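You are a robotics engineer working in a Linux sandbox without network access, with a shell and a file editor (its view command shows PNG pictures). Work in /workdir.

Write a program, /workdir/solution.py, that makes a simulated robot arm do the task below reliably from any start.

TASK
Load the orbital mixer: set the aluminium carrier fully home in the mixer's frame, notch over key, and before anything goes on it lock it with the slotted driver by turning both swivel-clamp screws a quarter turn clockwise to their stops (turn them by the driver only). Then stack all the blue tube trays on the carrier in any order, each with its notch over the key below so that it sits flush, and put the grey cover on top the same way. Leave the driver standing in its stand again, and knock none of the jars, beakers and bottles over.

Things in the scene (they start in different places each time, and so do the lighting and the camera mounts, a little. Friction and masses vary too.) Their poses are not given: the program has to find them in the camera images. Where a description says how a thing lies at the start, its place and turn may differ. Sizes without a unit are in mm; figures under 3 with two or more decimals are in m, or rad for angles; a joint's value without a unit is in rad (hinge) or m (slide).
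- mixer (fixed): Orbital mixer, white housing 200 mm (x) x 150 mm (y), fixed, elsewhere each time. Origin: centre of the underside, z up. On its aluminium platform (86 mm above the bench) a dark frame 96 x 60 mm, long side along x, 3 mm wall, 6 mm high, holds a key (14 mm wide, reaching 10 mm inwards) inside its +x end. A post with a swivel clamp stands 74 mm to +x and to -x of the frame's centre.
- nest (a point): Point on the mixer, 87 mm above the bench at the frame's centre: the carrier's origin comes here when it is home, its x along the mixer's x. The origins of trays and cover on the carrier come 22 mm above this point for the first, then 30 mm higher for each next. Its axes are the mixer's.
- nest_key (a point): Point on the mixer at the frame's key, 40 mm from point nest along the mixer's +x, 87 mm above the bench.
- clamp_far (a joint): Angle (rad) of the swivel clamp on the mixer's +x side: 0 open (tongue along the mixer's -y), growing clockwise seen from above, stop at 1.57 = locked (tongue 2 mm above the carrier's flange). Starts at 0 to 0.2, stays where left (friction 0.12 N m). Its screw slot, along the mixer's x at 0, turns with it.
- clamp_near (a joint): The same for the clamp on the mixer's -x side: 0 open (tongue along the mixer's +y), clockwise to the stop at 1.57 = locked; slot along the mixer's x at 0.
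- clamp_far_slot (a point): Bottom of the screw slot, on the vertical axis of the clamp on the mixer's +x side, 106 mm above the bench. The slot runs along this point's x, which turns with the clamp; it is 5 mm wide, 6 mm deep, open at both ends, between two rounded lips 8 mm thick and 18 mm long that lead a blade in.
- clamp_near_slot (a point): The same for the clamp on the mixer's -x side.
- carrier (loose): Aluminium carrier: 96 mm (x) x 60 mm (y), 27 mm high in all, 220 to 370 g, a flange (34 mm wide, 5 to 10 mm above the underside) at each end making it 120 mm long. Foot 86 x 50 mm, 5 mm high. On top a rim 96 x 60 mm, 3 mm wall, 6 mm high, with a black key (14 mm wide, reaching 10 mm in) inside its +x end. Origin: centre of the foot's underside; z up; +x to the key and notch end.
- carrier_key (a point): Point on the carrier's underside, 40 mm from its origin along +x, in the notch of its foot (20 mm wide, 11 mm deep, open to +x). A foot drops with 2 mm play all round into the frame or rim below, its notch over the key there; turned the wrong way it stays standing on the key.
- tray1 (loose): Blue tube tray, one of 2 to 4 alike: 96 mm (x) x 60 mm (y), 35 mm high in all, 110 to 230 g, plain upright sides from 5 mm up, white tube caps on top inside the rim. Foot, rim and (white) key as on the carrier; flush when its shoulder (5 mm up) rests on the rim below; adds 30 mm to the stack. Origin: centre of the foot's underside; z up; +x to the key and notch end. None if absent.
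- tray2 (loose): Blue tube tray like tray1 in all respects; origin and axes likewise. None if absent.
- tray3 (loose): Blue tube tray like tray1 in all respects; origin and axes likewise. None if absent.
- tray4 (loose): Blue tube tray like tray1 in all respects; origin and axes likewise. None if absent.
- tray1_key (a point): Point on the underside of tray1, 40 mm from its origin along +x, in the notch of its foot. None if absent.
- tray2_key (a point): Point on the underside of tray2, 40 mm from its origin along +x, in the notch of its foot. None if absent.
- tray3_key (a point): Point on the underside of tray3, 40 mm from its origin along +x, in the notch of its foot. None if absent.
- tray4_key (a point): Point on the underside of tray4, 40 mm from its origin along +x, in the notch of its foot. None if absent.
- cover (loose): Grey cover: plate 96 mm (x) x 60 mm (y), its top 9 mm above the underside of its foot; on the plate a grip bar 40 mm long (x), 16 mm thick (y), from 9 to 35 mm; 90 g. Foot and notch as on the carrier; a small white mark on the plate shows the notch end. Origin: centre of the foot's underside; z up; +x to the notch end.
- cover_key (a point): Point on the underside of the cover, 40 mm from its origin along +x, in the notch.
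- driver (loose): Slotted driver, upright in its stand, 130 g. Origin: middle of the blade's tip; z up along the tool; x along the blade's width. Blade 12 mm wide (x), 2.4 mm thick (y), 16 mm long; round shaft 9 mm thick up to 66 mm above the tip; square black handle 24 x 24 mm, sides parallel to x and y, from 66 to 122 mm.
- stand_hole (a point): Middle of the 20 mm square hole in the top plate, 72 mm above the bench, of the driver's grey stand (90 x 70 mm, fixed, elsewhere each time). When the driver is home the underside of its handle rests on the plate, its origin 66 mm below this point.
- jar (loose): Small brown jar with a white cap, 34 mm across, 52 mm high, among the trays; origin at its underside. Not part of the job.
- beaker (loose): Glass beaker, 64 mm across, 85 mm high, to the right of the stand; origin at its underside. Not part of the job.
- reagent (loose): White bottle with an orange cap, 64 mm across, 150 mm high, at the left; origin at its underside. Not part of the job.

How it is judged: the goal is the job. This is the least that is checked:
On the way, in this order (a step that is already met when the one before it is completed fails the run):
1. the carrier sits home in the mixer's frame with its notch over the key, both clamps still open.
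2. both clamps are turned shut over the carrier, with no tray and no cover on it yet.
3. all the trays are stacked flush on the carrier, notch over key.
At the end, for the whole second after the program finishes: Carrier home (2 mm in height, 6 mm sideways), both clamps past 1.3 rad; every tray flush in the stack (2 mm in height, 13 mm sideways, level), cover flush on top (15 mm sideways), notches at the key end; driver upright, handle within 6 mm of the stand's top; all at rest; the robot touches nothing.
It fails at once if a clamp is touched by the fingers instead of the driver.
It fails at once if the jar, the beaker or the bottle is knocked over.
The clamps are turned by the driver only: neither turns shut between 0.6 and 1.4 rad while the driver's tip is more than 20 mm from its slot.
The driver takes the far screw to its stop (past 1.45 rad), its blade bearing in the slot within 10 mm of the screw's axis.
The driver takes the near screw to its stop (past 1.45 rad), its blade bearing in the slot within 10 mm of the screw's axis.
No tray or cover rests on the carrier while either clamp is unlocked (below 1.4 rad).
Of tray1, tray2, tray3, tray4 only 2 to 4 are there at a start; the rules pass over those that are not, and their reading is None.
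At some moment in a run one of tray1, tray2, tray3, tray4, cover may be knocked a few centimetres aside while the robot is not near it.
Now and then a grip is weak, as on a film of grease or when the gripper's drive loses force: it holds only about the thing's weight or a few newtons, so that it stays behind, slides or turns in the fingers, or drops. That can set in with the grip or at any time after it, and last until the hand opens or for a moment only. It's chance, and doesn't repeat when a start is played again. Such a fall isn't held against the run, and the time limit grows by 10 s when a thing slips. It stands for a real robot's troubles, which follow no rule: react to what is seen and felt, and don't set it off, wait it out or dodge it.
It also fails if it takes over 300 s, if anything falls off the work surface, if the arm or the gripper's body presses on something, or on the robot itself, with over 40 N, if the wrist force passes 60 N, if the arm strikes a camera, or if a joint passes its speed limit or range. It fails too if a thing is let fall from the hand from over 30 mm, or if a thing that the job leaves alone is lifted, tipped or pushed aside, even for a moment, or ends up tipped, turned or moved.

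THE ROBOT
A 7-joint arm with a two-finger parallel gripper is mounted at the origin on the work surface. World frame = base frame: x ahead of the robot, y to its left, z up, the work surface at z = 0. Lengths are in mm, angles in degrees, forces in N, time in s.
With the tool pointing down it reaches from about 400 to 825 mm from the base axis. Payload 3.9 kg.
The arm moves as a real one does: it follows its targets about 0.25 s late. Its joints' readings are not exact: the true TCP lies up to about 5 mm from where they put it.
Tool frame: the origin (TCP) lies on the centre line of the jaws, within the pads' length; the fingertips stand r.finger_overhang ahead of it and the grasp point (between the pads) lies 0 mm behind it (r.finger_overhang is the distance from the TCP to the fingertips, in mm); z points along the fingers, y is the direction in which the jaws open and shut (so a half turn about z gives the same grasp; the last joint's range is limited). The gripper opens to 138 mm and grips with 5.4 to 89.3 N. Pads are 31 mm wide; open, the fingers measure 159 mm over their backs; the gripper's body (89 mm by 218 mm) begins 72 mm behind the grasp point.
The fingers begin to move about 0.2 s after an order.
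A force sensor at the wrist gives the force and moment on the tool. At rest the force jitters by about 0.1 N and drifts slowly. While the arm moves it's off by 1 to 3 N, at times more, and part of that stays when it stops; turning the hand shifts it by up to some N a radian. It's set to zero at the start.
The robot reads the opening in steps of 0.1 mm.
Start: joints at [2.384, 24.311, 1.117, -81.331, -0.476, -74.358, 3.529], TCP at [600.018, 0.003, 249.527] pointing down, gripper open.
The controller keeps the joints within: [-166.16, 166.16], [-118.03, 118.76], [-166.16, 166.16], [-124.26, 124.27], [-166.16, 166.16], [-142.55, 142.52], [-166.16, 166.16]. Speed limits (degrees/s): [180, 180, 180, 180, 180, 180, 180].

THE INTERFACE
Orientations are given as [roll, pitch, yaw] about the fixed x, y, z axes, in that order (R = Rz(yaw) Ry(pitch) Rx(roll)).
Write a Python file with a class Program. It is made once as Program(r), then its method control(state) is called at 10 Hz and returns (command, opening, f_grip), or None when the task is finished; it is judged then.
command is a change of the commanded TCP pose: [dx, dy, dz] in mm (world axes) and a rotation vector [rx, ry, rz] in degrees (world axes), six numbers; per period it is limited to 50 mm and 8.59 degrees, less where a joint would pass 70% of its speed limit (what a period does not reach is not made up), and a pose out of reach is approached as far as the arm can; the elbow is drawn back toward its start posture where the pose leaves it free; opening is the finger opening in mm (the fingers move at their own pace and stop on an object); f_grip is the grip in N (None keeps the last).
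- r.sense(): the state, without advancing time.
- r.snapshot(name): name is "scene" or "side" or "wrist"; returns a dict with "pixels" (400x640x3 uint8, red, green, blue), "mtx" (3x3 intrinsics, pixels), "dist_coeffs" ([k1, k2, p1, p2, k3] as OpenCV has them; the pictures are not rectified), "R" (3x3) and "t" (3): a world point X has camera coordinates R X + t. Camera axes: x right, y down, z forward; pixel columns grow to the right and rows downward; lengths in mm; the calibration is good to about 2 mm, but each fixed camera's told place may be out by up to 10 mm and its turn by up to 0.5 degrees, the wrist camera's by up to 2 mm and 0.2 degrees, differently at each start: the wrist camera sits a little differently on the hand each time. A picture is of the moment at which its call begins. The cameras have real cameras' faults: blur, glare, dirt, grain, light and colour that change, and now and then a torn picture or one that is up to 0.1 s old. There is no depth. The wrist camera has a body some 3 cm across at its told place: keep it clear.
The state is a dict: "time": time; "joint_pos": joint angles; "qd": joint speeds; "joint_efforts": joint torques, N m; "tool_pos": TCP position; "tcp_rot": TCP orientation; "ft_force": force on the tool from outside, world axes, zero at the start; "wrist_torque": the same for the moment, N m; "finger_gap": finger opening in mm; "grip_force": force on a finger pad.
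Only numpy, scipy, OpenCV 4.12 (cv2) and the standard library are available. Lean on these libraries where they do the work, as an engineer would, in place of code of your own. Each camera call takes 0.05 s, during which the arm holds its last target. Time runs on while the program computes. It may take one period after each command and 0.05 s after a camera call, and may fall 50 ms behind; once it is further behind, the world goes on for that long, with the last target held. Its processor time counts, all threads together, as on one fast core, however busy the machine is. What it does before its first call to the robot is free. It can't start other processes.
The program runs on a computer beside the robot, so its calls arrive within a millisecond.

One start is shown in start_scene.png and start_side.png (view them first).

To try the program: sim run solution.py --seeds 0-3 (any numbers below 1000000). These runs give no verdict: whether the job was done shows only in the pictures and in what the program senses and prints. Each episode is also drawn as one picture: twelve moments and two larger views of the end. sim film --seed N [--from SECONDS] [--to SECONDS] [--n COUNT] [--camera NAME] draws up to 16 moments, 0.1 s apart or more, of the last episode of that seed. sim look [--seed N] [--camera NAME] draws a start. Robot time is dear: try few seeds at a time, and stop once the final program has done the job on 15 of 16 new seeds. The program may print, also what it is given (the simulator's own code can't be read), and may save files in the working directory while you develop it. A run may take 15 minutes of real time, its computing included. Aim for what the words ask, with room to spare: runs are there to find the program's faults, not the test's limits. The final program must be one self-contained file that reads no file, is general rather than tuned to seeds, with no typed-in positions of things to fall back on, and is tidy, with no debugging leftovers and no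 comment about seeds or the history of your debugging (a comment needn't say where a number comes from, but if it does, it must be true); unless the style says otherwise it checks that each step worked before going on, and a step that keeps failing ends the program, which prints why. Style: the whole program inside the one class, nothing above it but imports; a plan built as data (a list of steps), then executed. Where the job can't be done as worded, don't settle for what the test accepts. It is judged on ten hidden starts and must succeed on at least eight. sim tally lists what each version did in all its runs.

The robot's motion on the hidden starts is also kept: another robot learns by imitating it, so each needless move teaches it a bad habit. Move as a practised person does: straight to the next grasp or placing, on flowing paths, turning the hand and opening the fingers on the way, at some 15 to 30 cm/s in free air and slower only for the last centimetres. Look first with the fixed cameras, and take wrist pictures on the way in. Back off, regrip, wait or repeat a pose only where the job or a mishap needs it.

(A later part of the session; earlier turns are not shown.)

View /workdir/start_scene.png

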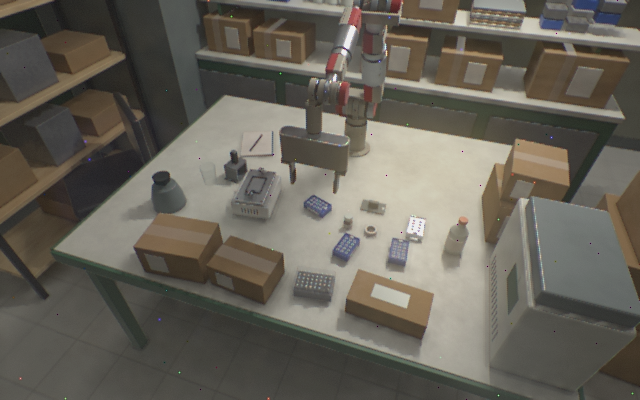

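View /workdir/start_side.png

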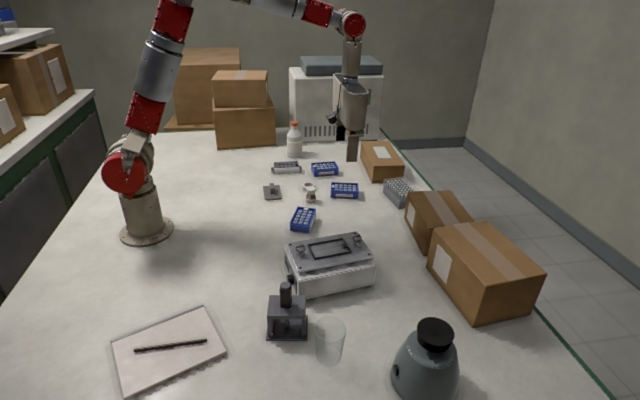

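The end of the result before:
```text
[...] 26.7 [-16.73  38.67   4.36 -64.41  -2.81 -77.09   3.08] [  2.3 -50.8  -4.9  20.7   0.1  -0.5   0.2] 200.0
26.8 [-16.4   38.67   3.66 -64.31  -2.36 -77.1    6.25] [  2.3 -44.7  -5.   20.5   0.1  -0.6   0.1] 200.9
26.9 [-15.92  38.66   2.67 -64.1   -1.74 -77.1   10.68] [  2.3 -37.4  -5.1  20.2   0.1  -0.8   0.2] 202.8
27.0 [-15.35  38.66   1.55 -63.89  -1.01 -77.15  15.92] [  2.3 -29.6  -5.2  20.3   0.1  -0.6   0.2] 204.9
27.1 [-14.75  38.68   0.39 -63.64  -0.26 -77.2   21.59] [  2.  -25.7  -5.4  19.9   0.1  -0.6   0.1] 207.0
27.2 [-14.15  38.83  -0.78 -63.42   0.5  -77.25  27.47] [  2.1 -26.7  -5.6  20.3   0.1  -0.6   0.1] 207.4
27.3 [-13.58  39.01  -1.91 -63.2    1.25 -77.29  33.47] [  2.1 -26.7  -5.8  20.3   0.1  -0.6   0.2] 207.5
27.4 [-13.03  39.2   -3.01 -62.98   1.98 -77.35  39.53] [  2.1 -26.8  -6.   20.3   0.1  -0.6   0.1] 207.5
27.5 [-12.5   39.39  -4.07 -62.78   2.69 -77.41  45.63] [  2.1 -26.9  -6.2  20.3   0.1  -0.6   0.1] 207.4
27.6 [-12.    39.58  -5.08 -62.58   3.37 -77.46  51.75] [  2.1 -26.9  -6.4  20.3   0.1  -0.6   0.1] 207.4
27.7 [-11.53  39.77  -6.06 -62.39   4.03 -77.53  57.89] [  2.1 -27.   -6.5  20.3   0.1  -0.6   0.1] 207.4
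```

```bash
cd /workdir && python3 dev/show.py 9 54.8 56.5 held | cut -c1-130; echo; python3 dev/show.py 9 75 78.9 held | cut -c1-130; echo;  python3 dev/show.py 7 70.8 73.3 held | cut -c1-130; echo; python3 dev/show.py 10 25.2 26.9 held | cut -c1-130
```

```text
54.85 #133 sight carrier 0.71 378.42 608.90 -199.97 89.10 -7.67 0.00 0.00 0.07 0.05 0.05 0.13
54.85 #133 down -51.36 58.07 41.41 40.87 0 0.40 -0.92 -2.47
55.00 #133 down -28.92 29.35 41.55 34.12 0 2.28 -1.85 -2.67
55.10 #134 sight platform 0.98 211.14 609.55 -200.29 2.05 -7.60 -0.00 -0.00 0.12 0.12 0.43 0.10
55.10 #134 down -20.74 14.34 40.22 25.21 0 -0.50 -1.41 -0.97
55.25 #134 down -10.21 2.25 32.39 13.49 0 0.41 -0.79 -1.63
55.35 #134 down -7.36 -2.04 25.94 11.49 0 -0.15 -1.36 -1.68
55.45 #134 down -4.37 -1.51 19.06 9.49 0 0.07 0.43 -2.82
55.55 #134 down -2.21 -1.14 14.65 7.50 1 -0.11 -0.02 -2.41
55.65 #134 down -0.47 -0.74 11.74 7.50 2 -0.06 -0.51 -1.79
55.75 #134 down 0.89 0.42 9.90 7.50 2 0.23 0.02 -2.36
55.85 #134 down 1.47 1.27 8.99 5.50 2 0.05 -0.55 -2.15
55.95 #134 down 1.98 1.82 8.19 3.50 2 0.01 -0.22 -1.80
56.05 #134 down 2.63 2.10 7.06 1.50 2 -0.16 -0.10 -1.76
56.15 #134 down 3.32 1.88 5.82 -0.50 2 0.12 0.47 -1.98
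56.35 #135 insert True 4.48 3.72 1.10 -0.21 0.13 -22.67 -0.03 0.00 -0.00

75.05 #191 sight platform 0.99 258.23 609.38 -200.22 3.10 -7.68 -0.00 -0.00 0.11 0.11 0.36 0.08
75.30 #192 sight platform 0.97 245.43 609.37 -200.34 2.65 -7.63 -0.00 -0.00 0.12 0.11 0.43 0.09
75.45 #192 down -6.61 10.15 45.35 41.04 0 0.48 0.01 -2.07
75.55 #193 sight platform 0.80 146.25 609.03 -200.50 2.13 -7.56 -0.00 -0.00 0.16 0.21 0.71 0.15
75.55 #193 down -6.13 3.21 45.43 36.59 0 -0.48 -0.90 -1.22
75.70 #193 down -5.74 -3.10 43.27 23.09 0 0.54 -0.70 -1.18
75.80 #194 sight platform 0.84 96.38 609.00 -200.61 1.96 -7.51 -0.00 -0.00 0.15 0.23 0.70 0.16
75.80 #194 down -4.71 -4.85 40.22 15.95 0 -1.28 0.28 -1.54
75.95 #194 down 1.78 -4.86 28.85 10.19 0 -0.28 -1.04 -3.26
76.05 #194 down -0.26 -1.45 20.87 8.19 0 -0.56 -0.73 -1.27
76.15 #194 down 0.54 0.62 14.80 7.50 1 0.09 -0.43 -1.99
76.25 #194 down 1.32 1.84 11.19 7.50 2 0.21 -0.45 -1.69
76.35 #194 down 1.29 2.64 9.23 7.50 3 -0.38 -0.44 -1.98
76.45 #194 down 1.24 2.92 8.34 7.50 4 0.19 -0.12 -2.10
76.55 #194 down 0.94 2.78 7.80 7.50 5 0.20 -0.07 -1.99
76.65 #194 down 0.38 2.21 7.36 7.50 6 0.03 -0.12 -1.65
76.75 #194 down -0.35 1.28 6.96 7.50 7 0.06 -0.14 -1.33
76.85 #194 down -0.96 0.71 6.60 7.50 8 -0.25 -0.20 -1.28
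76.95 #194 down -1.43 0.52 6.25 7.50 9 -0.18 -0.07 -1.47
77.05 #194 down -1.84 0.48 5.93 7.50 10 -0.32 -0.14 -1.47
77.15 #194 down -2.20 0.55 5.62 7.50 11 -0.14 -0.03 -1.37
77.25 #194 down -2.18 0.56 5.76 7.50 12 -0.05 -0.20 -1.85
77.35 #194 down -1.13 0.25 6.62 7.50 13 0.08 -0.61 -1.71
77.45 #194 down -0.43 0.12 6.98 7.50 14 -0.04 -0.14 -1.44
77.55 #194 down -0.17 0.07 7.20 7.50 14 -0.00 -0.14 -1.59
77.65 #194 down -0.02 0.03 7.31 5.50 14 0.19 -0.24 -1.47
77.75 #194 down 0.03 0.01 6.88 3.50 14 -0.52 -0.17 -1.55
77.85 #194 down 0.60 -0.14 6.06 1.50 14 -0.11 -0.46 -1.77
77.95 #194 down 1.40 -0.37 5.08 -0.50 14 0.09 -0.09 -1.73
78.05 #194 down 1.92 -0.57 4.03 -2.50 14 0.12 -0.21 -1.40
78.15 #194 down 2.13 -0.74 2.77 -4.50 14 -0.11 -0.63 -1.14
78.25 #194 down 1.83 -0.53 -0.05 -6.50 14 0.06 -0.25 -1.86
78.45 #195 insert True 0.26 2.23 -0.67 -0.41 0.11 -21.15 0.04 0.00 -0.00
78.80 #196 rest 0.85 612.68 -199.01 171.05 -7.68 | 0.86 612.25 -199.16 170.88 -7.64 0.55 -0.35
78.80 #196 seated tray 2.21 -0.25 0.03 -0.07 0.00 -0.00

71.04 #197 sight platform 0.87 324.17 557.02 -229.78 3.02 2.26 -0.00 0.00 0.12 0.15 0.47 0.09
71.04 #197 down 15.63 34.35 43.65 41.01 0 0.27 -0.30 -2.74
71.19 #197 down 5.62 7.56 43.85 34.26 0 -1.37 -2.55 -1.65
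71.29 #198 sight platform 1.00 129.11 557.00 -230.37 2.05 2.56 -0.00 0.00 0.14 0.26 0.81 0.18
71.29 #198 down 0.29 -0.98 43.56 25.23 0 -0.61 -0.35 -2.26
71.44 #198 down -1.36 -6.29 39.78 13.50 0 -0.65 -0.35 -1.24
71.54 #198 down -0.28 -6.26 32.59 11.50 0 0.12 -0.25 -1.67
71.64 #198 down -1.15 -5.53 23.24 9.50 0 0.04 -0.36 -2.78
71.74 #198 down -1.13 -4.00 17.03 7.50 1 -0.07 -0.22 -2.49
71.84 #198 down -0.60 -2.40 12.72 7.50 2 0.21 0.39 -2.22
71.94 #198 down -0.27 -1.14 10.01 7.50 3 -0.24 -0.09 -2.23
72.04 #198 down -0.06 -0.50 8.70 7.50 4 -0.22 -0.22 -2.20
72.14 #198 down -0.18 -0.07 7.89 7.50 4 -0.06 -0.23 -2.29
72.24 #198 down -0.54 0.22 7.25 5.50 4 -0.13 0.00 -2.22
72.34 #198 down -0.61 0.29 6.46 3.50 4 -0.28 -0.13 -2.30
72.44 #198 down -0.26 0.24 5.37 1.50 4 -0.24 -0.02 -2.19
72.54 #198 down 0.50 0.40 4.13 -0.50 4 -0.10 0.16 -1.88
72.64 #198 down 1.69 1.05 2.77 -2.50 4 0.45 -0.46 -1.64
72.74 #198 down 1.89 1.99 0.50 -4.50 4 -0.47 -0.50 -1.61
72.94 #199 insert True 0.44 2.01 2.01 -0.50 -0.03 -21.96 -0.02 0.00 0.00
73.29 #200 rest 0.87 558.56 -227.73 170.79 2.49 | 0.87 558.17 -227.95 170.66 2.51 0.60 -0.37
73.29 #200 seated tray 2.00 2.04 0.20 0.14 0.00 -0.00
73.29 #202 blue 0.08

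25.23 #69 down 10.49 -2.20 45.25 35.06 0 -0.77 0.95 -1.10
25.32 #70 sight platform 0.98 141.78 599.45 -250.90 2.27 8.35 0.00 -0.00 0.13 0.09 0.34 0.07
25.32 #70 sight cover 0.78 141.78 440.06 8.24 1.55 3.75 -0.00 0.00 0.28 0.16 0.05 0.33
25.32 #70 down 5.18 -4.28 43.42 26.06 0 0.63 0.70 -1.35
25.48 #70 down -0.58 -7.02 35.83 14.41 0 -0.41 0.75 -2.19
25.57 #70 down -1.83 -7.76 30.14 12.41 0 0.29 -0.48 -2.08
25.68 #70 down -2.43 -6.58 25.11 10.41 0 -0.32 -0.10 -0.76
25.77 #70 down -1.34 -4.02 19.44 8.50 1 0.03 0.26 -2.13
25.88 #70 down -0.18 -1.35 14.86 8.50 2 0.46 -0.25 -1.71
25.98 #70 down 1.15 1.33 11.72 8.50 2 -0.07 -0.06 -1.51
26.07 #70 down 2.69 3.76 9.98 6.50 2 0.14 -0.35 -1.85
26.18 #70 down 3.25 5.16 8.68 4.50 2 -0.01 0.15 -1.39
26.27 #70 down 3.44 6.17 6.93 2.50 2 1.02 1.53 -1.72
26.38 #70 down 1.91 3.14 5.08 0.50 2 0.36 -0.08 -1.84
26.48 #70 down 0.44 0.52 3.12 -1.50 2 0.33 -0.06 -1.65
26.57 #70 down -0.65 -1.52 1.15 -3.50 2 -0.27 0.49 -1.75
26.77 #71 insert True -0.90 -1.44 -2.14 0.52 0.03 -92.28 0.01 0.00 -0.00
```

```bash
cd /workdir && cp solution.py dev/v5.py && python3 - <<'E'
import sys; sys.path.insert(0,'dev')
from ed import *
between('    def lock(self, clamp):','    def stow(self','''    def lock(self, clamp):
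        """Turn one clamp's screw to its stop with the driver."""
        mixer, screw = self.stack[0], self.screws[clamp]
        if self.held is None:
            yield from self.pick(self.only("driver"))
            self.driver_home = self.held.pose[:3, 3]
        # Of the slot's two directions, take the one that leaves the last joint room for the turn.
        along = 0 if -35 < self.holding(mixer.pose)[3] - self.bearing(mixer.pose[:2, 3]) < 145 else 180

        def slot():
            return mixer.pose @ self.pose(screw.x, 0, self.SLOT_HEIGHT, along - screw.angle)

        try:
            yield from self.insert(slot, mixer, depth=6, play=2)
        except self.Stuck:
            if not any(s.torques for s in self.screws.values()):  # the square handle may hide a crosswise blade
                self.first_grip = self.grip = self.grip @ self.pose(yaw=90)
            raise
        for _ in range(self.TRIES):
            if (yield from self.turn_screw(screw)):
                return
            yield from self.regrip()
            yield from self.descend(lambda: self.holding(slot()), None, 0, play=4)
        raise self.Setback("the grip stays weak")

''')
sub('''        """A step did not work; it may be tried again."""
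''','''        """A step did not work; it may be tried again."""

    class Stuck(Setback):
        """A part does not go into its place."""
''')
sub('''raise self.Setback(f"it stands {high:.1f} mm too high")''','''raise self.Stuck(f"it stands {high:.1f} mm too high")''')
between('    def turn_screw(self','    def move_jaws(self','''    def turn_screw(self, screw):
        """Turn clockwise, giving way to side forces, until the torque climbs above the screw's friction.

        Returns False, with the blade eased back to the middle of the slot, if the grip is too weak."""
        if self.slipping():
            return False
        square, stop = self.goal[3] + screw.angle, 90 + self.BLADE_PLAY  # hand's yaw at 0, blade's angle at the stop
        force, moment = self.state["ft_force"], self.state["wrist_torque"][2]
        rate = angle = firm = 0
        while firm < 2:
            side = (self.state["ft_force"] - force)[:2]
            self.goal[:2] += 0.02 * side * max(1 - 7 / max(np.linalg.norm(side), 1), 0)
            rate = min(rate + 2, 6.5, max(2.6, 0.4 * (stop - square + self.goal[3])))
            self.goal[3] -= rate
            yield
            angle = self.wrap(square - self.coords(self.hand())[3])
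            torque = self.state["wrist_torque"][2] - moment
            self.note("turn", angle, torque, *(self.state["ft_force"] - force), self.state["finger_gap"], self.state["grip_force"])
            if angle > stop - 14:
                firm = firm + 1 if torque > np.median(screw.torques or [0.2]) + 0.06 else 0
            elif torque > 0.06:
                screw.torques.append(torque)
            if torque > 0.06:
                screw.angle = np.clip(angle - self.BLADE_PLAY, screw.angle, 90)
            weak = self.slipping() or self.state["finger_gap"] > self.width + 1.5
            if weak or torque > 0.7 or angle > stop + 25:
                self.stroke(np.r_[0, 0, 0, square - screw.angle - self.goal[3], 0, 0])
                yield from self.wait(self.remaining() + 0.4)
                if weak:
                    return False
                raise self.Setback("the screw is blocked" if torque > 0.7 else "no stop was felt")
        self.stroke(np.r_[0, 0, 0, square - angle + 12 - self.goal[3], 0, 0])
        yield from self.wait(0.4)
        self.rested = self.clock
        return True

''')
sub('''        self.stack[0].turned = dict.fromkeys(self.CLAMPS, 5.7)
''','')
sub('''        self.first_grip = self.driver_home = self.area = self.rested = None
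''','''        self.first_grip = self.driver_home = self.area = self.rested = None
        self.screws = {name: SimpleNamespace(x=x, angle=self.SCREW_START, torques=[]) for name, x in self.CLAMPS.items()}
''')
sub('''    SLOT_HEIGHT, DRIVER_HOME = 106, 6
''','''    SLOT_HEIGHT, DRIVER_HOME = 106, 6
    SCREW_START = 5.7  # the middle of the range in which a screw starts
''')
sub('''                for turn in (offset, offset + 180):
''','''                for turn in (0,) if part.kind == "driver" else (offset, offset + 180):
''')
sub('''                    self.relocate(part)
''','''                    if part.kind != "driver":
                        self.relocate(part)
''')
sub('''        bottom, forces, speed, steady, waited = aim(), [], 0, 0, 0
''','''        bottom, forces, speed, steady, waited, sway = aim(), [], 0, 0, 0, 0
''')
sub('''            off = np.linalg.norm(position[:2] - self.goal[:2])
            twist = abs(self.wrap(self.coords(self.hand())[3] - self.goal[3]))
            steady = steady + 1 if off < play and twist < 1.5 * play else 0
''','''            drift, sway = position[:2] - self.goal[:2] - sway, position[:2] - self.goal[:2]
            off, twist = np.linalg.norm(sway), abs(self.wrap(self.coords(self.hand())[3] - self.goal[3]))
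            settling = np.linalg.norm(sway + 3 * drift) < 2 * play
            steady = steady + 1 if off < play and twist < 1.5 * play else 0
''')
sub('''outside, blocked = height > depth + 2, steady < 2 and waited < 25''','''outside, blocked = height > depth + 2, (steady < 2 or not settling) and waited < 25''')
E
grep -n "turned" solution.py; time sim run dev/run.py --seeds 4,9,11,12
```

```text
16:    and degrees. The "hand" frame is the tool frame turned over, so that its z points up like a part's.
seed 4: ran (89.21 s, 2.31 s of it while the program computed)
  peaks (forces smoothed over 0.04 s; joint_speed as a share of its limit): {'wrist_N': 17.6, 'joint_speed': 0.47}
  printed:
    7.6 s, load carrier: the grip was weak
    Mixer loaded with 4 trays.
    log 14 t 87.7
seed 9: ran (76.98 s, 2.42 s of it while the program computed)
  peaks (forces smoothed over 0.04 s; joint_speed as a share of its limit): {'wrist_N': 14.98, 'joint_speed': 0.47}
  printed:
    43.4 s, load tray: the grip was weak
    Mixer loaded with 2 trays.
    log 12 t 75.5
seed 11: ran (69.94 s, 2.09 s of it while the program computed)
  peaks (forces smoothed over 0.04 s; joint_speed as a share of its limit): {'wrist_N': 17.54, 'joint_speed': 0.49}
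  printed:
    40.4 s, load tray: the grip was weak
    Mixer loaded with 2 trays.
    log 11 t 68.5
seed 12: ran (84.31 s, 1.91 s of it while the program computed)
  peaks (forces smoothed over 0.04 s; joint_speed as a share of its limit): {'wrist_N': 21.77, 'joint_speed': 0.49}
  printed:
    7.7 s, load carrier: the grip was weak
    52.1 s, load tray: the grip weakened on the way
    Mixer loaded with 3 trays.
    log 13 t 82.9
seed 4 drawn, picture: /workdir/pics/film_32_4.png
seed 9 drawn, picture: /workdir/pics/film_32_9.png
seed 11 drawn, picture: /workdir/pics/film_32_11.png
seed 12 drawn, picture: /workdir/pics/film_32_12.png
4 run

real	2m19.143s
user	0m0.030s
sys	0m0.000s
```

```bash
cd /workdir && python3 dev/sum.py 11 12 13 14 | grep -v -e " rest " | cut -c1-135; sim tally | tail -2
```

View /workdir/pics/film_32_12.png

```text
== log 11 cpu max [40, 44, 48, 55, 1729]
4.2 #16 grasp carrier 410.7 292.6 23.3 -6.7 0 0 58.9
5.8 #19 grip 59.8 0.99 0.02 -21.3 | -0.19 0.05 -22.3 [1.0s wait 0 off 0.5 0.2]
11.1 #34 insert True -0.36 0.08 -0.00 -0.03 0.08 -21.8 -0.08 -0.00 -0.00 [2.4s wait 5 off 0.1 -0.0] heldq 0.91/0.96
11.5 #35 seated carrier 0.03 0.13 -0.56 -0.01 -0.00 0.00
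13.7 #44 grasp driver 440.9 -390.0 98.5 -7.4 0 0 99.0
15.6 #46 grip 23.8 0.49 -0.10 -92.3 | 0.47 -0.02 -92.3 [1.4s wait 2 off 0.1 -0.2]
19.2 #58 insert True -2.7 0.17 -0.05 -0.10 -0.02 -94.0 0.00 -0.00 0.00 [1.5s wait 1 off -0.1 -0.7] heldq 0.10/0.35
   turn end 125 torque med 0.14 last 0.20 side 1.5
26.3 #71 insert True -2.8 0.77 -0.35 -0.09 -0.00 -93.5 0.02 0.01 0.00 [1.6s wait 1 off 0.1 0.0] heldq 0.10/0.31
   turn end 125 torque med 0.13 last 0.23 side 3.9
34.3 #85 insert True -1.3 0.09 -0.33 -0.10 -0.06 -93.5 -0.00 0.00 0.00 [2.4s wait 0 off 0.1 -0.1] heldq 0.29/0.36
34.6 #86 stowed 0.12 0.13 0.21
37.9 #99 grasp tray 627.4 179.0 23.4 -149.0 0 0 62.6
39.5 #101 grip 59.9 0.93 -0.07 -22.3 | -0.22 0.12 -22.5 [1.1s wait 0 off 0.4 -2.0]
40.4 #104 grip 59.9 0.94 -0.35 -22.4 | -0.35 0.14 -22.4
46.4 #120 insert True 0.47 3.3 -1.1 -0.45 0.12 -21.8 0.04 0.00 -0.00 [2.8s wait 14 off -1.7 -1.0] heldq 0.89/0.96
46.8 #121 seated tray 3.1 -0.17 -0.14 -0.04 0.00 -0.00
50.2 #134 grasp tray 545.3 350.7 23.5 179.3 0 0 22.3
52.3 #139 grip 59.9 0.92 -2.7 -20.3 | -2.4 0.28 -20.1 [1.6s wait 0 off 4.1 0.2]
57.7 #157 insert True 0.08 0.23 -0.32 -2.8 0.18 -20.2 0.28 0.00 -0.00 [1.6s wait 3 off 0.1 0.6] heldq 0.83/0.96
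58.0 #158 seated tray 0.06 -0.28 -0.32 0.14 0.00 0.00
60.8 #171 grasp cover 472.6 134.9 27.1 -42.7 0 -11 4.7
62.9 #173 grip 15.9 0.84 -0.28 -26.2 | -0.09 0.03 -26.2 [1.5s wait 3 off 1.1 -0.4]
66.9 #185 insert True 0.92 -0.05 -0.01 -0.22 0.03 -25.5 -0.02 0.00 0.00 [1.7s wait 4 off 0.2 0.0] heldq 0.65/0.85
67.2 #186 seated cover 0.08 0.07 0.90 -0.34 -0.00 -0.00
== log 12 cpu max [45, 49, 50, 58, 2015]
5.1 #18 grasp carrier 462.9 382.2 22.4 10.1 0 0 24.7
6.7 #20 grip 59.8 0.96 0.09 -21.1 | -0.43 0.11 -21.5 [1.1s wait 0 off 1.5 2.3]
12.3 #36 insert True -0.72 0.16 -0.00 -0.30 0.05 -21.3 0.02 0.00 -0.00 [2.3s wait 4 off -0.0 -0.0] heldq 0.82/0.91
12.7 #37 seated carrier 0.01 -0.06 -1.4 -0.15 0.00 0.00
15.4 #48 grasp driver 439.8 -415.3 99.9 -14.9 0 0 99.0
17.4 #50 grip 23.8 0.68 0.02 -92.0 | 0.77 0.01 -92.0 [1.5s wait 3 off -0.1 -0.0]
21.4 #63 insert True -0.85 0.03 -0.04 0.77 -0.01 -92.1 -0.01 0.00 0.00 [1.7s wait 3 off 0.1 -0.2] heldq 0.51/0.61
   turn end 127 torque med 0.15 last 0.29 side 1.5
28.9 #75 insert True -1.1 1.2 -0.37 0.77 0.00 -92.1 -0.00 0.00 -0.00 [1.9s wait 5 off -0.3 0.5] heldq 0.48/0.64
   turn end 125 torque med 0.15 last 0.27 side 3.0
36.7 #88 insert True -0.07 0.16 -0.26 0.77 0.01 -92.0 -0.00 0.00 -0.00 [2.3s wait 0 off 0.1 -0.1] heldq 0.53/0.60
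37.0 #89 stowed 0.10 -0.05 0.45
40.5 #103 grasp tray 578.9 297.1 24.1 43.9 0 0 41.6
42.5 #105 grip 59.9 0.97 1.1 -21.6 | 0.83 0.14 -22.3 [1.4s wait 2 off 1.1 -0.1]
43.4 #108 grip 59.9 0.98 0.71 -22.0 | 0.69 0.17 -22.1
48.2 #123 insert True 0.73 0.20 -0.09 0.67 0.14 -22.0 0.01 0.00 -0.00 [1.8s wait 5 off 0.0 0.0] heldq 0.92/0.99
48.6 #124 seated tray 0.18 -0.08 0.71 -0.01 0.00 0.00
51.0 #133 grasp tray 431.8 182.9 24.2 51.7 180 0 24.6
52.8 #136 grip 59.9 0.97 0.99 -21.8 | 0.84 0.15 -22.7 [1.3s wait 1 off 0.9 0.1]
58.6 #156 insert True 0.09 -0.06 -0.19 0.90 0.04 -22.8 179.9 0.00 0.00 [1.5s wait 2 off 0.1 0.8] heldq 0.84/0.99
59.0 #157 seated tray -0.10 -0.06 0.13 0.02 -0.00 -0.00
62.5 #173 grasp cover 611.0 228.1 27.9 -62.8 0 0 47.1
65.7 #175 grip 15.9 0.92 0.68 -26.3 | 0.35 -0.00 -26.3 [2.7s wait 15 off -2.7 8.8]
71.8 #189 insert True 4.5 2.8 -0.83 0.52 0.04 -26.5 0.06 0.00 -0.00 [3.5s wait 23 off -0.6 -0.2] heldq 0.73/0.92
74.0 #191 insert True -0.60 -0.16 1.7 0.48 0.10 -27.4 0.05 0.00 -0.00 [1.3s wait 2 off -0.1 -0.0] heldq 0.72/0.73
74.3 #192 seated cover 0.97 1.6 1.7 0.38 -0.00 -0.00
== log 13 cpu max [42, 42, 47, 50, 1603]
3.6 #14 grasp carrier 474.8 311.3 20.3 -17.5 0 0 43.7
5.5 #17 grip 59.8 0.99 -0.01 -21.3 | 0.56 0.00 -19.4 [1.5s wait 3 off 0.4 1.2]
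7.7 #22 grip 59.8 0.96 1.9 -23.9 | 2.6 0.01 -22.6 [0.8s wait 5 off -7.6 -5.4]
13.3 #38 insert True 0.90 0.09 0.00 2.9 -0.00 -21.8 -0.02 0.00 -0.00 [2.3s wait 5 off 0.0 -0.0] heldq 0.88/0.92
13.6 #39 seated carrier 0.08 0.11 0.67 -0.04 0.00 0.00
14.9 #44 grasp driver 469.1 -419.3 99.2 -6.7 0 0 51.1
16.9 #46 grip 23.8 0.62 -0.09 -92.3 | 0.64 0.01 -92.3 [1.5s wait 3 off 0.5 -0.0]
20.2 #57 insert True -1.4 0.19 -0.42 0.64 -0.00 -92.3 0.01 0.00 0.00 [1.5s wait 1 off -0.1 -0.1] heldq 0.57/0.63
   turn end 122 torque med 0.14 last 0.24 side 3.3
27.0 #70 insert True -1.6 0.63 -0.35 0.64 -0.02 -92.3 0.01 0.00 0.00 [1.4s wait 0 off 0.1 -0.1] heldq 0.55/0.63
   turn end 123 torque med 0.14 last 0.26 side 4.0
34.7 #83 insert True -0.07 0.12 -0.30 0.64 -0.02 -92.3 0.01 -0.00 0.00 [2.4s wait 1 off 0.1 -0.1] heldq 0.54/0.64
35.1 #84 stowed 0.40 -0.56 1.5
37.5 #93 grasp tray 420.7 33.3 24.1 -7.2 0 0 66.8
39.4 #96 grip 59.9 0.96 0.52 -22.0 | 0.20 -0.02 -22.7 [1.4s wait 2 off 0.7 0.2]
43.3 #108 insert True -0.31 0.09 -0.04 0.13 -0.03 -22.7 -0.06 0.00 0.00 [1.7s wait 4 off 0.2 0.0] heldq 0.91/0.97
43.6 #109 seated tray 0.08 0.01 -0.42 -0.01 0.00 0.00
46.1 #119 grasp tray 406.5 179.3 24.1 8.4 0 0 79.8
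47.9 #121 grip 59.9 0.98 0.78 -21.9 | 0.68 -0.03 -22.2 [1.3s wait 1 off 0.7 0.6]
52.7 #136 grasp tray 424.8 102.6 24.1 5.8 0 0 83.8
54.3 #139 grip 59.9 0.99 -0.36 -22.2 | -0.43 -0.02 -22.5 [3.4s wait 0 off 1.7 6.9]
58.5 #152 insert True 0.27 0.06 -0.02 -0.51 -0.03 -22.6 -0.12 -0.00 0.00 [1.7s wait 4 off 0.2 0.1] heldq 0.88/0.98
58.8 #153 seated tray 0.06 -0.01 0.18 -0.01 0.00 0.00
62.0 #165 grasp tray 741.9 24.2 23.9 -165.3 0 0 99.0
63.9 #168 grip 59.9 0.96 0.02 -22.4 | 0.01 -0.04 -22.5 [1.4s wait 2 off 0.5 -2.9]
68.6 #184 insert True 0.37 0.44 -0.24 -0.13 -0.08 -22.2 -0.06 0.00 0.00 [1.4s wait 1 off 0.1 -0.2] heldq 0.86/0.96
68.9 #185 seated tray 0.37 -0.03 0.27 -0.06 0.00 0.00
72.2 #200 grasp cover 604.6 299.0 27.8 66.3 0 0 49.2
76.4 #202 grip 15.9 0.75 -1.6 -26.3 | -0.96 0.03 -26.3 [3.7s wait 25 off -2.3 8.2]
81.3 #218 insert True -1.3 -0.23 -0.06 -1.1 -0.05 -27.4 -0.12 0.00 0.00 [1.7s wait 3 off 0.3 0.1] heldq 0.67/0.87
81.6 #219 seated cover -0.33 -0.26 -1.9 0.14 0.00 -0.00
== log 14 cpu max [43, 47, 48, 63, 1895]
4.4 #16 grasp carrier 457.2 364.7 20.3 -34.0 0 -22 12.9
6.7 #21 grip 59.8 0.97 -0.12 -21.2 | 0.35 0.08 -19.7 [1.5s wait 0 off 0.5 0.8]
7.6 #24 grip 59.8 0.98 0.25 -19.5 | 0.26 0.06 -19.5
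13.6 #42 insert True 0.63 -0.00 -0.01 0.27 0.15 -19.4 0.12 0.00 -0.00 [2.3s wait 5 off 0.0 -0.0] heldq 0.85/0.97
14.0 #43 seated carrier -0.30 0.04 -0.19 -0.06 0.00 -0.00
16.2 #52 grasp driver 396.8 -438.3 98.6 -8.5 0 0 85.6
18.3 #54 grip 23.8 0.86 -0.12 -92.3 | 0.64 0.01 -92.3 [1.6s wait 4 off -0.2 -0.2]
22.2 #66 insert True -0.68 0.79 0.16 0.64 -0.04 -90.2 0.00 0.00 0.00 [1.7s wait 2 off 0.4 0.4] heldq 0.15/0.75
   turn end 127 torque med 0.13 last 0.29 side 4.3
29.1 #78 insert True -1.1 0.66 -0.36 0.64 -0.14 -90.3 0.02 0.01 0.01 [1.4s wait 0 off 0.1 -0.1] heldq 0.06/0.12
   turn end 120 torque med 0.12 last 0.19 side 3.9
36.7 #91 insert True -0.01 0.15 -0.35 0.64 -0.14 -90.0 0.02 0.01 0.01 [2.3s wait 0 off 0.1 -0.1] heldq 0.03/0.14
37.0 #92 stowed 0.65 -0.11 1.2
39.8 #103 grasp tray 638.9 -37.7 22.8 -10.0 0 0 99.0
41.6 #105 grip 59.9 0.87 0.19 -22.2 | 0.37 0.06 -21.6 [1.3s wait 1 off 0.8 -0.2]
45.1 #116 insert True 1.1 0.53 0.07 0.36 0.09 -21.5 0.02 0.00 -0.00 [1.6s wait 4 off 0.1 0.2] heldq 0.87/0.94
45.5 #117 seated tray 0.46 0.21 1.0 -0.11 0.00 -0.00
48.0 #127 grasp tray 465.3 138.6 22.9 24.9 0 0 57.3
49.8 #129 grip 59.9 0.88 1.1 -21.8 | 1.5 0.14 -21.4 [1.3s wait 1 off 0.8 0.0]
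54.3 #143 insert True -0.19 -0.03 0.01 1.3 0.14 -21.6 0.11 0.00 -0.00 [1.8s wait 4 off 0.2 0.1] heldq 0.88/0.96
54.6 #144 seated tray -0.07 0.01 -0.40 -0.08 0.00 0.00
58.4 #159 grasp tray 601.7 298.6 22.7 177.6 0 0 11.9
60.3 #161 grip 59.9 0.82 -3.2 -20.2 | -2.8 0.20 -19.0 [1.4s wait 2 off 1.4 -0.8]
65.9 #179 insert True 0.65 -0.03 -0.08 -3.3 0.10 -19.1 0.26 0.00 -0.00 [1.8s wait 5 off 1.2 -0.1] heldq 0.82/0.89
66.2 #180 seated tray -0.28 -0.12 0.25 0.05 0.00 0.00
70.0 #195 grasp tray 614.4 172.8 22.6 185.7 0 0 88.4
71.8 #197 grip 59.9 0.84 -1.4 -21.5 | -1.3 0.11 -20.5 [1.3s wait 1 off 0.6 -0.9]
77.2 #216 insert True 0.47 0.85 -0.55 -1.5 0.07 -20.4 -0.17 0.00 -0.00 [1.5s wait 2 off 0.5 0.3] heldq 0.83/0.94
77.6 #217 seated tray 0.76 -0.31 0.11 -0.01 -0.00 -0.00
80.0 #228 grasp cover 470.0 -15.2 26.5 89.2 0 0 99.0
82.0 #231 grip 15.9 0.72 0.02 -25.6 | 0.78 0.21 -25.6 [1.5s wait 3 off 0.9 0.0]
86.1 #244 insert True 0.48 -0.08 -0.17 0.27 0.16 -24.5 0.19 -0.00 -0.00 [1.7s wait 4 off 0.5 0.3] heldq 0.74/0.90
86.5 #245 seated cover -0.17 -0.92 -1.7 1.1 -0.00 0.00
version 4, dev/run.py: 14 runs, on seeds 0-12; peak wrist force 22 N, highest fall 52 mm, largest shift of a thing to be left alone 0 mm
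The program as it stands hasn't run.
```

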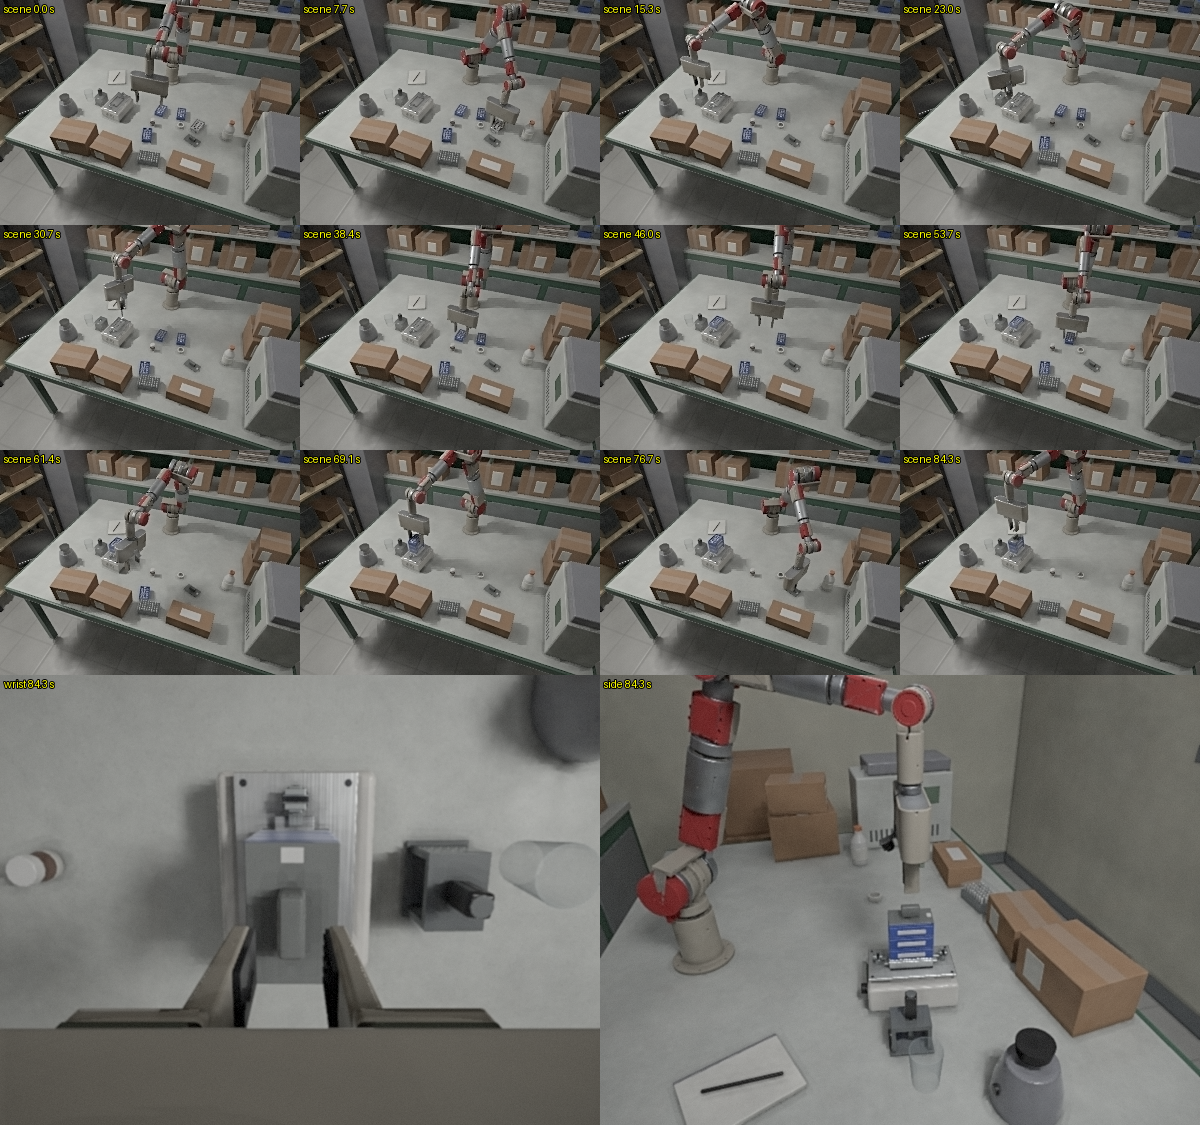

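```bash
cd /workdir && python3 - <<'E'
import pickle,numpy as np
np.set_printoptions(precision=1,suppress=True,linewidth=220)
for r,a,b in((13,70.5,76.3),(12,67,72)):
  d=pickle.load(open(f'/workdir/data/r{r}.pkl','rb'))
  for l in d['log'][::2]:
    s=l[0]
    if a<s['time']<b: print('%.1f'%s['time'],l[1][:4],s['tool_pos']-l[1][:3],s['tcp_rot'],s['joint_pos'])
  print()
E
python3 dev/show.py 14 18 24 down,sight,turn | cut -c1-130; python3 dev/pic.py 200,120,240,200 4 14:54 14:58 14:66 14:78 11:46 11:58 11:71 13:57
```

View /workdir/pics/z.png

```text
70.7 [549.9 -19.2 230.9  23.6] [ -15.2 -100.7    3.2] [-180.    -0.1   10.1] [-15.4  18.2   8.1 -92.5  -2.6 -69.4 -16.8]
70.9 [560.9  44.9 210.1  32.1] [-15.4 -99.2  23.6] [-180.    -0.2   18.7] [-10.3  17.9  10.5 -92.9  -3.4 -69.3 -17.8]
71.2 [571.9 108.9 187.6  40.6] [-16.2 -97.8  40.1] [179.7  -0.5  27.4] [ -5.   18.5  12.8 -93.1  -4.4 -68.3 -18.7]
71.4 [582.9 173.  165.1  49.1] [-18.2 -99.   40.9] [179.7  -0.3  35.8] [  0.   20.8  14.7 -93.1  -5.8 -66.4 -19.7]
71.7 [593.9 237.1 142.6  57.6] [ -22.  -105.3   38.9] [179.8   0.3  43.9] [  5.   24.1  16.  -92.1  -7.5 -65.1 -21. ]
71.9 [602.2 285.2 120.1  64. ] [-18.2 -94.6  39.2] [179.8   0.5  52. ] [  9.4  28.   17.6 -89.4  -9.5 -64.4 -22.7]
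72.2 [604.8 300.2  98.6  66.2] [ -8.2 -47.8  37.9] [179.7   0.1  59.9] [ 13.7  32.4  19.  -85.8 -11.5 -63.7 -24.8]
72.4 [604.6 299.   69.5  66.3] [-6.1  1.4 43.1] [-179.7   -0.3   65.6] [ 16.8  35.8  20.  -83.5 -12.6 -62.8 -26.5]
72.7 [604.6 299.   56.3  66.3] [ 4.2 -3.6 33.6] [179.6  -0.1  65.7] [ 17.9  37.8  17.8 -83.4 -12.8 -60.5 -27.3]
72.9 [604.6 299.   56.3  66.3] [ 5.  -8.8 12. ] [179.8   0.3  65.5] [ 18.2  39.2  16.6 -84.2 -12.6 -58.6 -27.7]
73.1 [604.6 299.   56.3  66.3] [-0.2  2.4  2.9] [179.9  -0.   66.5] [ 19.7  39.7  15.6 -84.5 -11.8 -57.3 -28.2]
73.3 [604.6 299.   56.3  66.3] [-2.3  8.2  0.6] [-179.9   -0.4   66.9] [ 20.4  39.9  15.  -84.5 -11.1 -56.8 -28.8]
73.5 [604.6 299.   56.3  66.3] [-1.7  0.9 -1. ] [-179.9    0.    66.4] [ 20.8  40.   13.7 -84.5 -10.4 -56.8 -29.3]
73.7 [604.6 299.   56.3  66.3] [-1.4 -4.2 -2. ] [-179.9    0.3   66.1] [ 21.1  40.1  12.7 -84.4  -9.8 -56.9 -29.8]
73.9 [604.6 299.   56.3  66.3] [ 1.4 -5.  -0.7] [-180.     0.1   65.9] [ 21.4  40.1  11.9 -84.1  -9.2 -56.8 -30.2]
74.1 [604.6 299.   56.3  66.3] [ 0.5 -1.6 -0.2] [-180.     0.    66.1] [ 22.1  40.2  11.2 -83.8  -8.6 -56.8 -30.7]
74.3 [604.6 299.   56.3  66.3] [-1.9  4.3 -0.2] [-179.9   -0.1   66.6] [ 22.8  40.2  10.8 -83.7  -8.1 -56.8 -31.1]
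74.5 [604.6 299.   56.3  66.3] [-3.2  6.8 -0.1] [-179.9   -0.1   66.8] [ 23.5  40.3  10.1 -83.5  -7.6 -56.8 -31.4]
74.7 [604.6 299.   56.3  66.3] [ 0.   0.1 -0. ] [180.   -0.   66.3] [ 23.4  40.4   9.4 -83.4  -7.2 -56.8 -31.8]
74.9 [604.6 299.   56.3  66.3] [ 2.2 -4.5 -0. ] [180.   -0.   65.9] [ 23.3  40.4   8.8 -83.3  -6.8 -56.8 -32.1]
75.1 [604.6 299.   56.3  66.3] [ 0.5 -1.1 -0. ] [-180.    -0.    66.2] [ 23.9  40.5   8.3 -83.2  -6.4 -56.8 -32.4]
75.3 [604.6 299.   48.3  66.3] [-1.6  3.2  8. ] [-180.    -0.    66.6] [ 24.6  40.5   7.9 -83.1  -6.1 -56.8 -32.6]
75.5 [604.6 299.   31.   66.3] [-1.5  3.2 23.3] [-180.     0.    66.6] [ 24.9  40.7   7.4 -83.   -5.8 -56.7 -32.9]
75.7 [604.6 299.   27.8  66.3] [ 4.5  1.  15.7] [179.7  -0.4  66.1] [ 24.8  41.6   6.9 -83.1  -5.6 -55.2 -33. ]
75.9 [604.6 299.   27.8  66.3] [ 3.2 -2.8  4.2] [179.9  -0.1  65.9] [ 24.8  42.3   6.5 -83.6  -5.3 -54.2 -33.2]
76.1 [604.6 299.   27.8  66.3] [ 1.5 -1.5  1.1] [180.   -0.1  66.1] [ 25.2  42.5   6.1 -83.8  -5.1 -53.9 -33.4]
76.3 [604.6 299.   27.8  66.3] [-0.5  1.5  0.3] [180.   -0.   66.4] [ 25.7  42.6   5.8 -83.8  -4.8 -53.8 -33.5]

67.2 [609.5 -21.  237.7 -21.5] [  1.9 104.2 -12.2] [-179.8   -0.   -39.1] [  6.1  26.1   7.  -81.9  -3.1 -72.   52.4]
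67.5 [609.2 -86.  237.9 -10.8] [  3.1 102.6  -1.2] [-179.7   -0.2  -28.6] [ -0.5  25.    7.7 -81.9  -3.3 -73.   36. ]
67.8 [ 608.9 -150.1  238.2   -0.4] [  1.  101.4  -0.4] [-179.9   -0.2  -18. ] [ -7.   25.    8.2 -81.9  -3.5 -73.2  19.4]
68.0 [ 608.8 -191.   238.     6.3] [-0.3 78.8  5.1] [-180.    -0.4   -7.2] [-13.3  25.3   8.9 -80.6  -4.  -74.    3.1]
68.2 [ 608.7 -200.4  219.8    7.9] [-2.1 27.6 23.8] [179.6  -0.6   1.3] [-18.7  26.5   9.2 -78.6  -4.5 -74.6 -10.6]
68.5 [ 608.7 -200.4  207.1    7.9] [-5.  -1.9 29.8] [179.6  -0.2   5.7] [-21.2  27.6   9.  -77.9  -4.7 -74.5 -17.6]
68.8 [ 608.7 -200.4  204.4    7.9] [ 1.7 -0.3 14.4] [179.9  -0.4   7.6] [-21.3  28.7   9.5 -78.7  -4.7 -72.6 -19.2]
69.0 [ 608.7 -200.4  204.4    7.9] [3.1 7.8 4. ] [-179.9   -0.1    8.6] [-20.5  29.2   9.3 -79.4  -4.7 -71.7 -19.5]
69.2 [ 608.7 -200.4  204.4    7.9] [1.3 2.2 1. ] [180.   -0.1   8.1] [-20.5  29.4   8.5 -79.5  -4.4 -71.3 -19.8]
69.3 [ 608.7 -200.4  204.4    7.9] [-1.7 -5.1  0.1] [179.9   0.    7.4] [-20.7  29.5   7.8 -79.5  -4.1 -71.2 -20. ]
69.5 [ 608.7 -200.4  204.4    7.9] [-0.6 -0.2 -0.6] [-179.9    0.     7.8] [-20.1  29.5   7.5 -79.5  -3.9 -71.2 -20.1]
69.8 [ 608.7 -200.4  204.4    7.9] [ 0.9  5.6 -1. ] [-179.9    0.1    8.4] [-19.3  29.6   7.1 -79.5  -3.7 -71.2 -20.3]
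70.0 [ 608.7 -200.4  204.4    7.9] [-0.7  1.5 -1.5] [-180.     0.1    8. ] [-19.4  29.6   6.7 -79.5  -3.5 -71.1 -20.4]
70.2 [ 608.7 -200.4  204.4    7.9] [-2.1 -2.2 -1.5] [-179.9    0.1    7.6] [-19.5  29.7   6.3 -79.5  -3.3 -71.2 -20.6]
70.3 [ 608.7 -200.4  204.4    7.9] [-1.5 -3.5 -0.4] [180.    0.    7.5] [-19.4  29.7   6.  -79.3  -3.2 -71.2 -20.7]
70.5 [ 608.7 -200.4  204.4    7.9] [-0.   0.1 -0.2] [-180.    -0.     7.9] [-18.9  29.7   5.7 -79.2  -3.  -71.2 -20.8]
70.8 [ 608.7 -200.4  204.4    7.9] [ 0.6  1.7 -0.1] [-180.   -0.    8.] [-18.6  29.8   5.5 -79.1  -2.9 -71.2 -20.9]
71.0 [ 608.7 -200.4  204.4    7.9] [ 0.5  1.5 -0. ] [-180.   -0.    8.] [-18.4  29.8   5.2 -79.1  -2.7 -71.2 -21. ]
71.2 [ 608.7 -200.4  202.4    7.9] [0.1 0.3 2. ] [180.   -0.    7.9] [-18.4  29.8   5.  -79.   -2.6 -71.3 -21.1]
71.3 [ 608.7 -200.4  198.4    7.9] [-0.2  0.   5.6] [-180.     0.     7.9] [-18.3  29.9   4.8 -79.   -2.5 -71.3 -21.2]
71.5 [ 608.7 -200.4  194.4    7.9] [ 1.3 -0.5  8.1] [180.   -0.1   7.8] [-18.2  30.    4.5 -79.   -2.4 -70.9 -21.3]
71.8 [ 608.7 -200.4  202.8    7.9] [ 2.1 -0.8 -1.2] [179.9  -0.3   7.9] [-18.   30.1   4.3 -79.1  -2.3 -70.6 -21.4]

18.32 #54 grip 23.81 0.86 -0.12 0.00 -92.25 0.00 0.00 0.00 | 0.64 0.01 -92.25 -0.00 0.00 -0.00
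18.48 #55 held 0.88 0.64 0.02 -92.26 -0.00 | 0.88 0.64 0.02 -92.27 -0.00 0.00 -0.00 23.81 45.00
18.62 #56 held 0.82 0.64 0.01 -92.26 0.00 | 0.82 0.64 0.01 -92.25 0.00 0.00 -0.00 23.81 45.00
18.77 #57 held 0.72 0.64 0.02 -92.26 0.00 | 0.72 0.64 0.01 -92.32 0.00 0.00 -0.00 23.81 45.00
18.93 #58 held 0.75 0.64 0.03 -92.27 0.00 | 0.75 0.64 0.03 -92.34 0.00 0.00 -0.00 23.81 45.00
19.07 #59 held 0.77 0.64 0.02 -92.27 0.00 | 0.77 0.64 0.03 -92.34 0.00 0.00 -0.00 23.81 45.00
19.32 #60 held 0.79 0.64 -0.00 -92.26 0.00 | 0.79 0.64 0.01 -92.35 0.00 0.00 -0.00 23.81 45.00
19.57 #61 held 0.69 0.64 0.01 -92.27 0.00 | 0.70 0.64 0.00 -92.42 0.00 0.00 -0.00 23.93 17.30
19.82 #62 held 0.75 0.64 -0.00 -92.27 0.00 | 0.75 0.64 0.01 -92.53 0.00 0.00 -0.00 23.93 16.96
20.07 #63 held 0.75 0.64 0.01 -92.27 0.00 | 0.75 0.64 -0.01 -92.44 0.00 0.00 0.00 23.93 16.96
20.32 #64 held 0.68 0.64 0.01 -92.27 0.00 | 0.69 0.64 -0.01 -92.56 0.01 0.00 0.00 23.93 16.96
20.57 #65 held 0.56 0.64 -0.01 -92.26 0.00 | 0.53 0.64 0.02 -92.09 0.01 0.00 -0.00 23.93 16.96
22.23 #66 held 0.15 0.64 0.00 -92.24 -0.00 | 0.79 0.64 -0.04 -90.19 0.00 0.00 0.00 23.81 45.00
22.23 #66 insert True -0.68 0.79 0.16 0.64 -0.04 -90.19 0.00 0.00 0.00
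```

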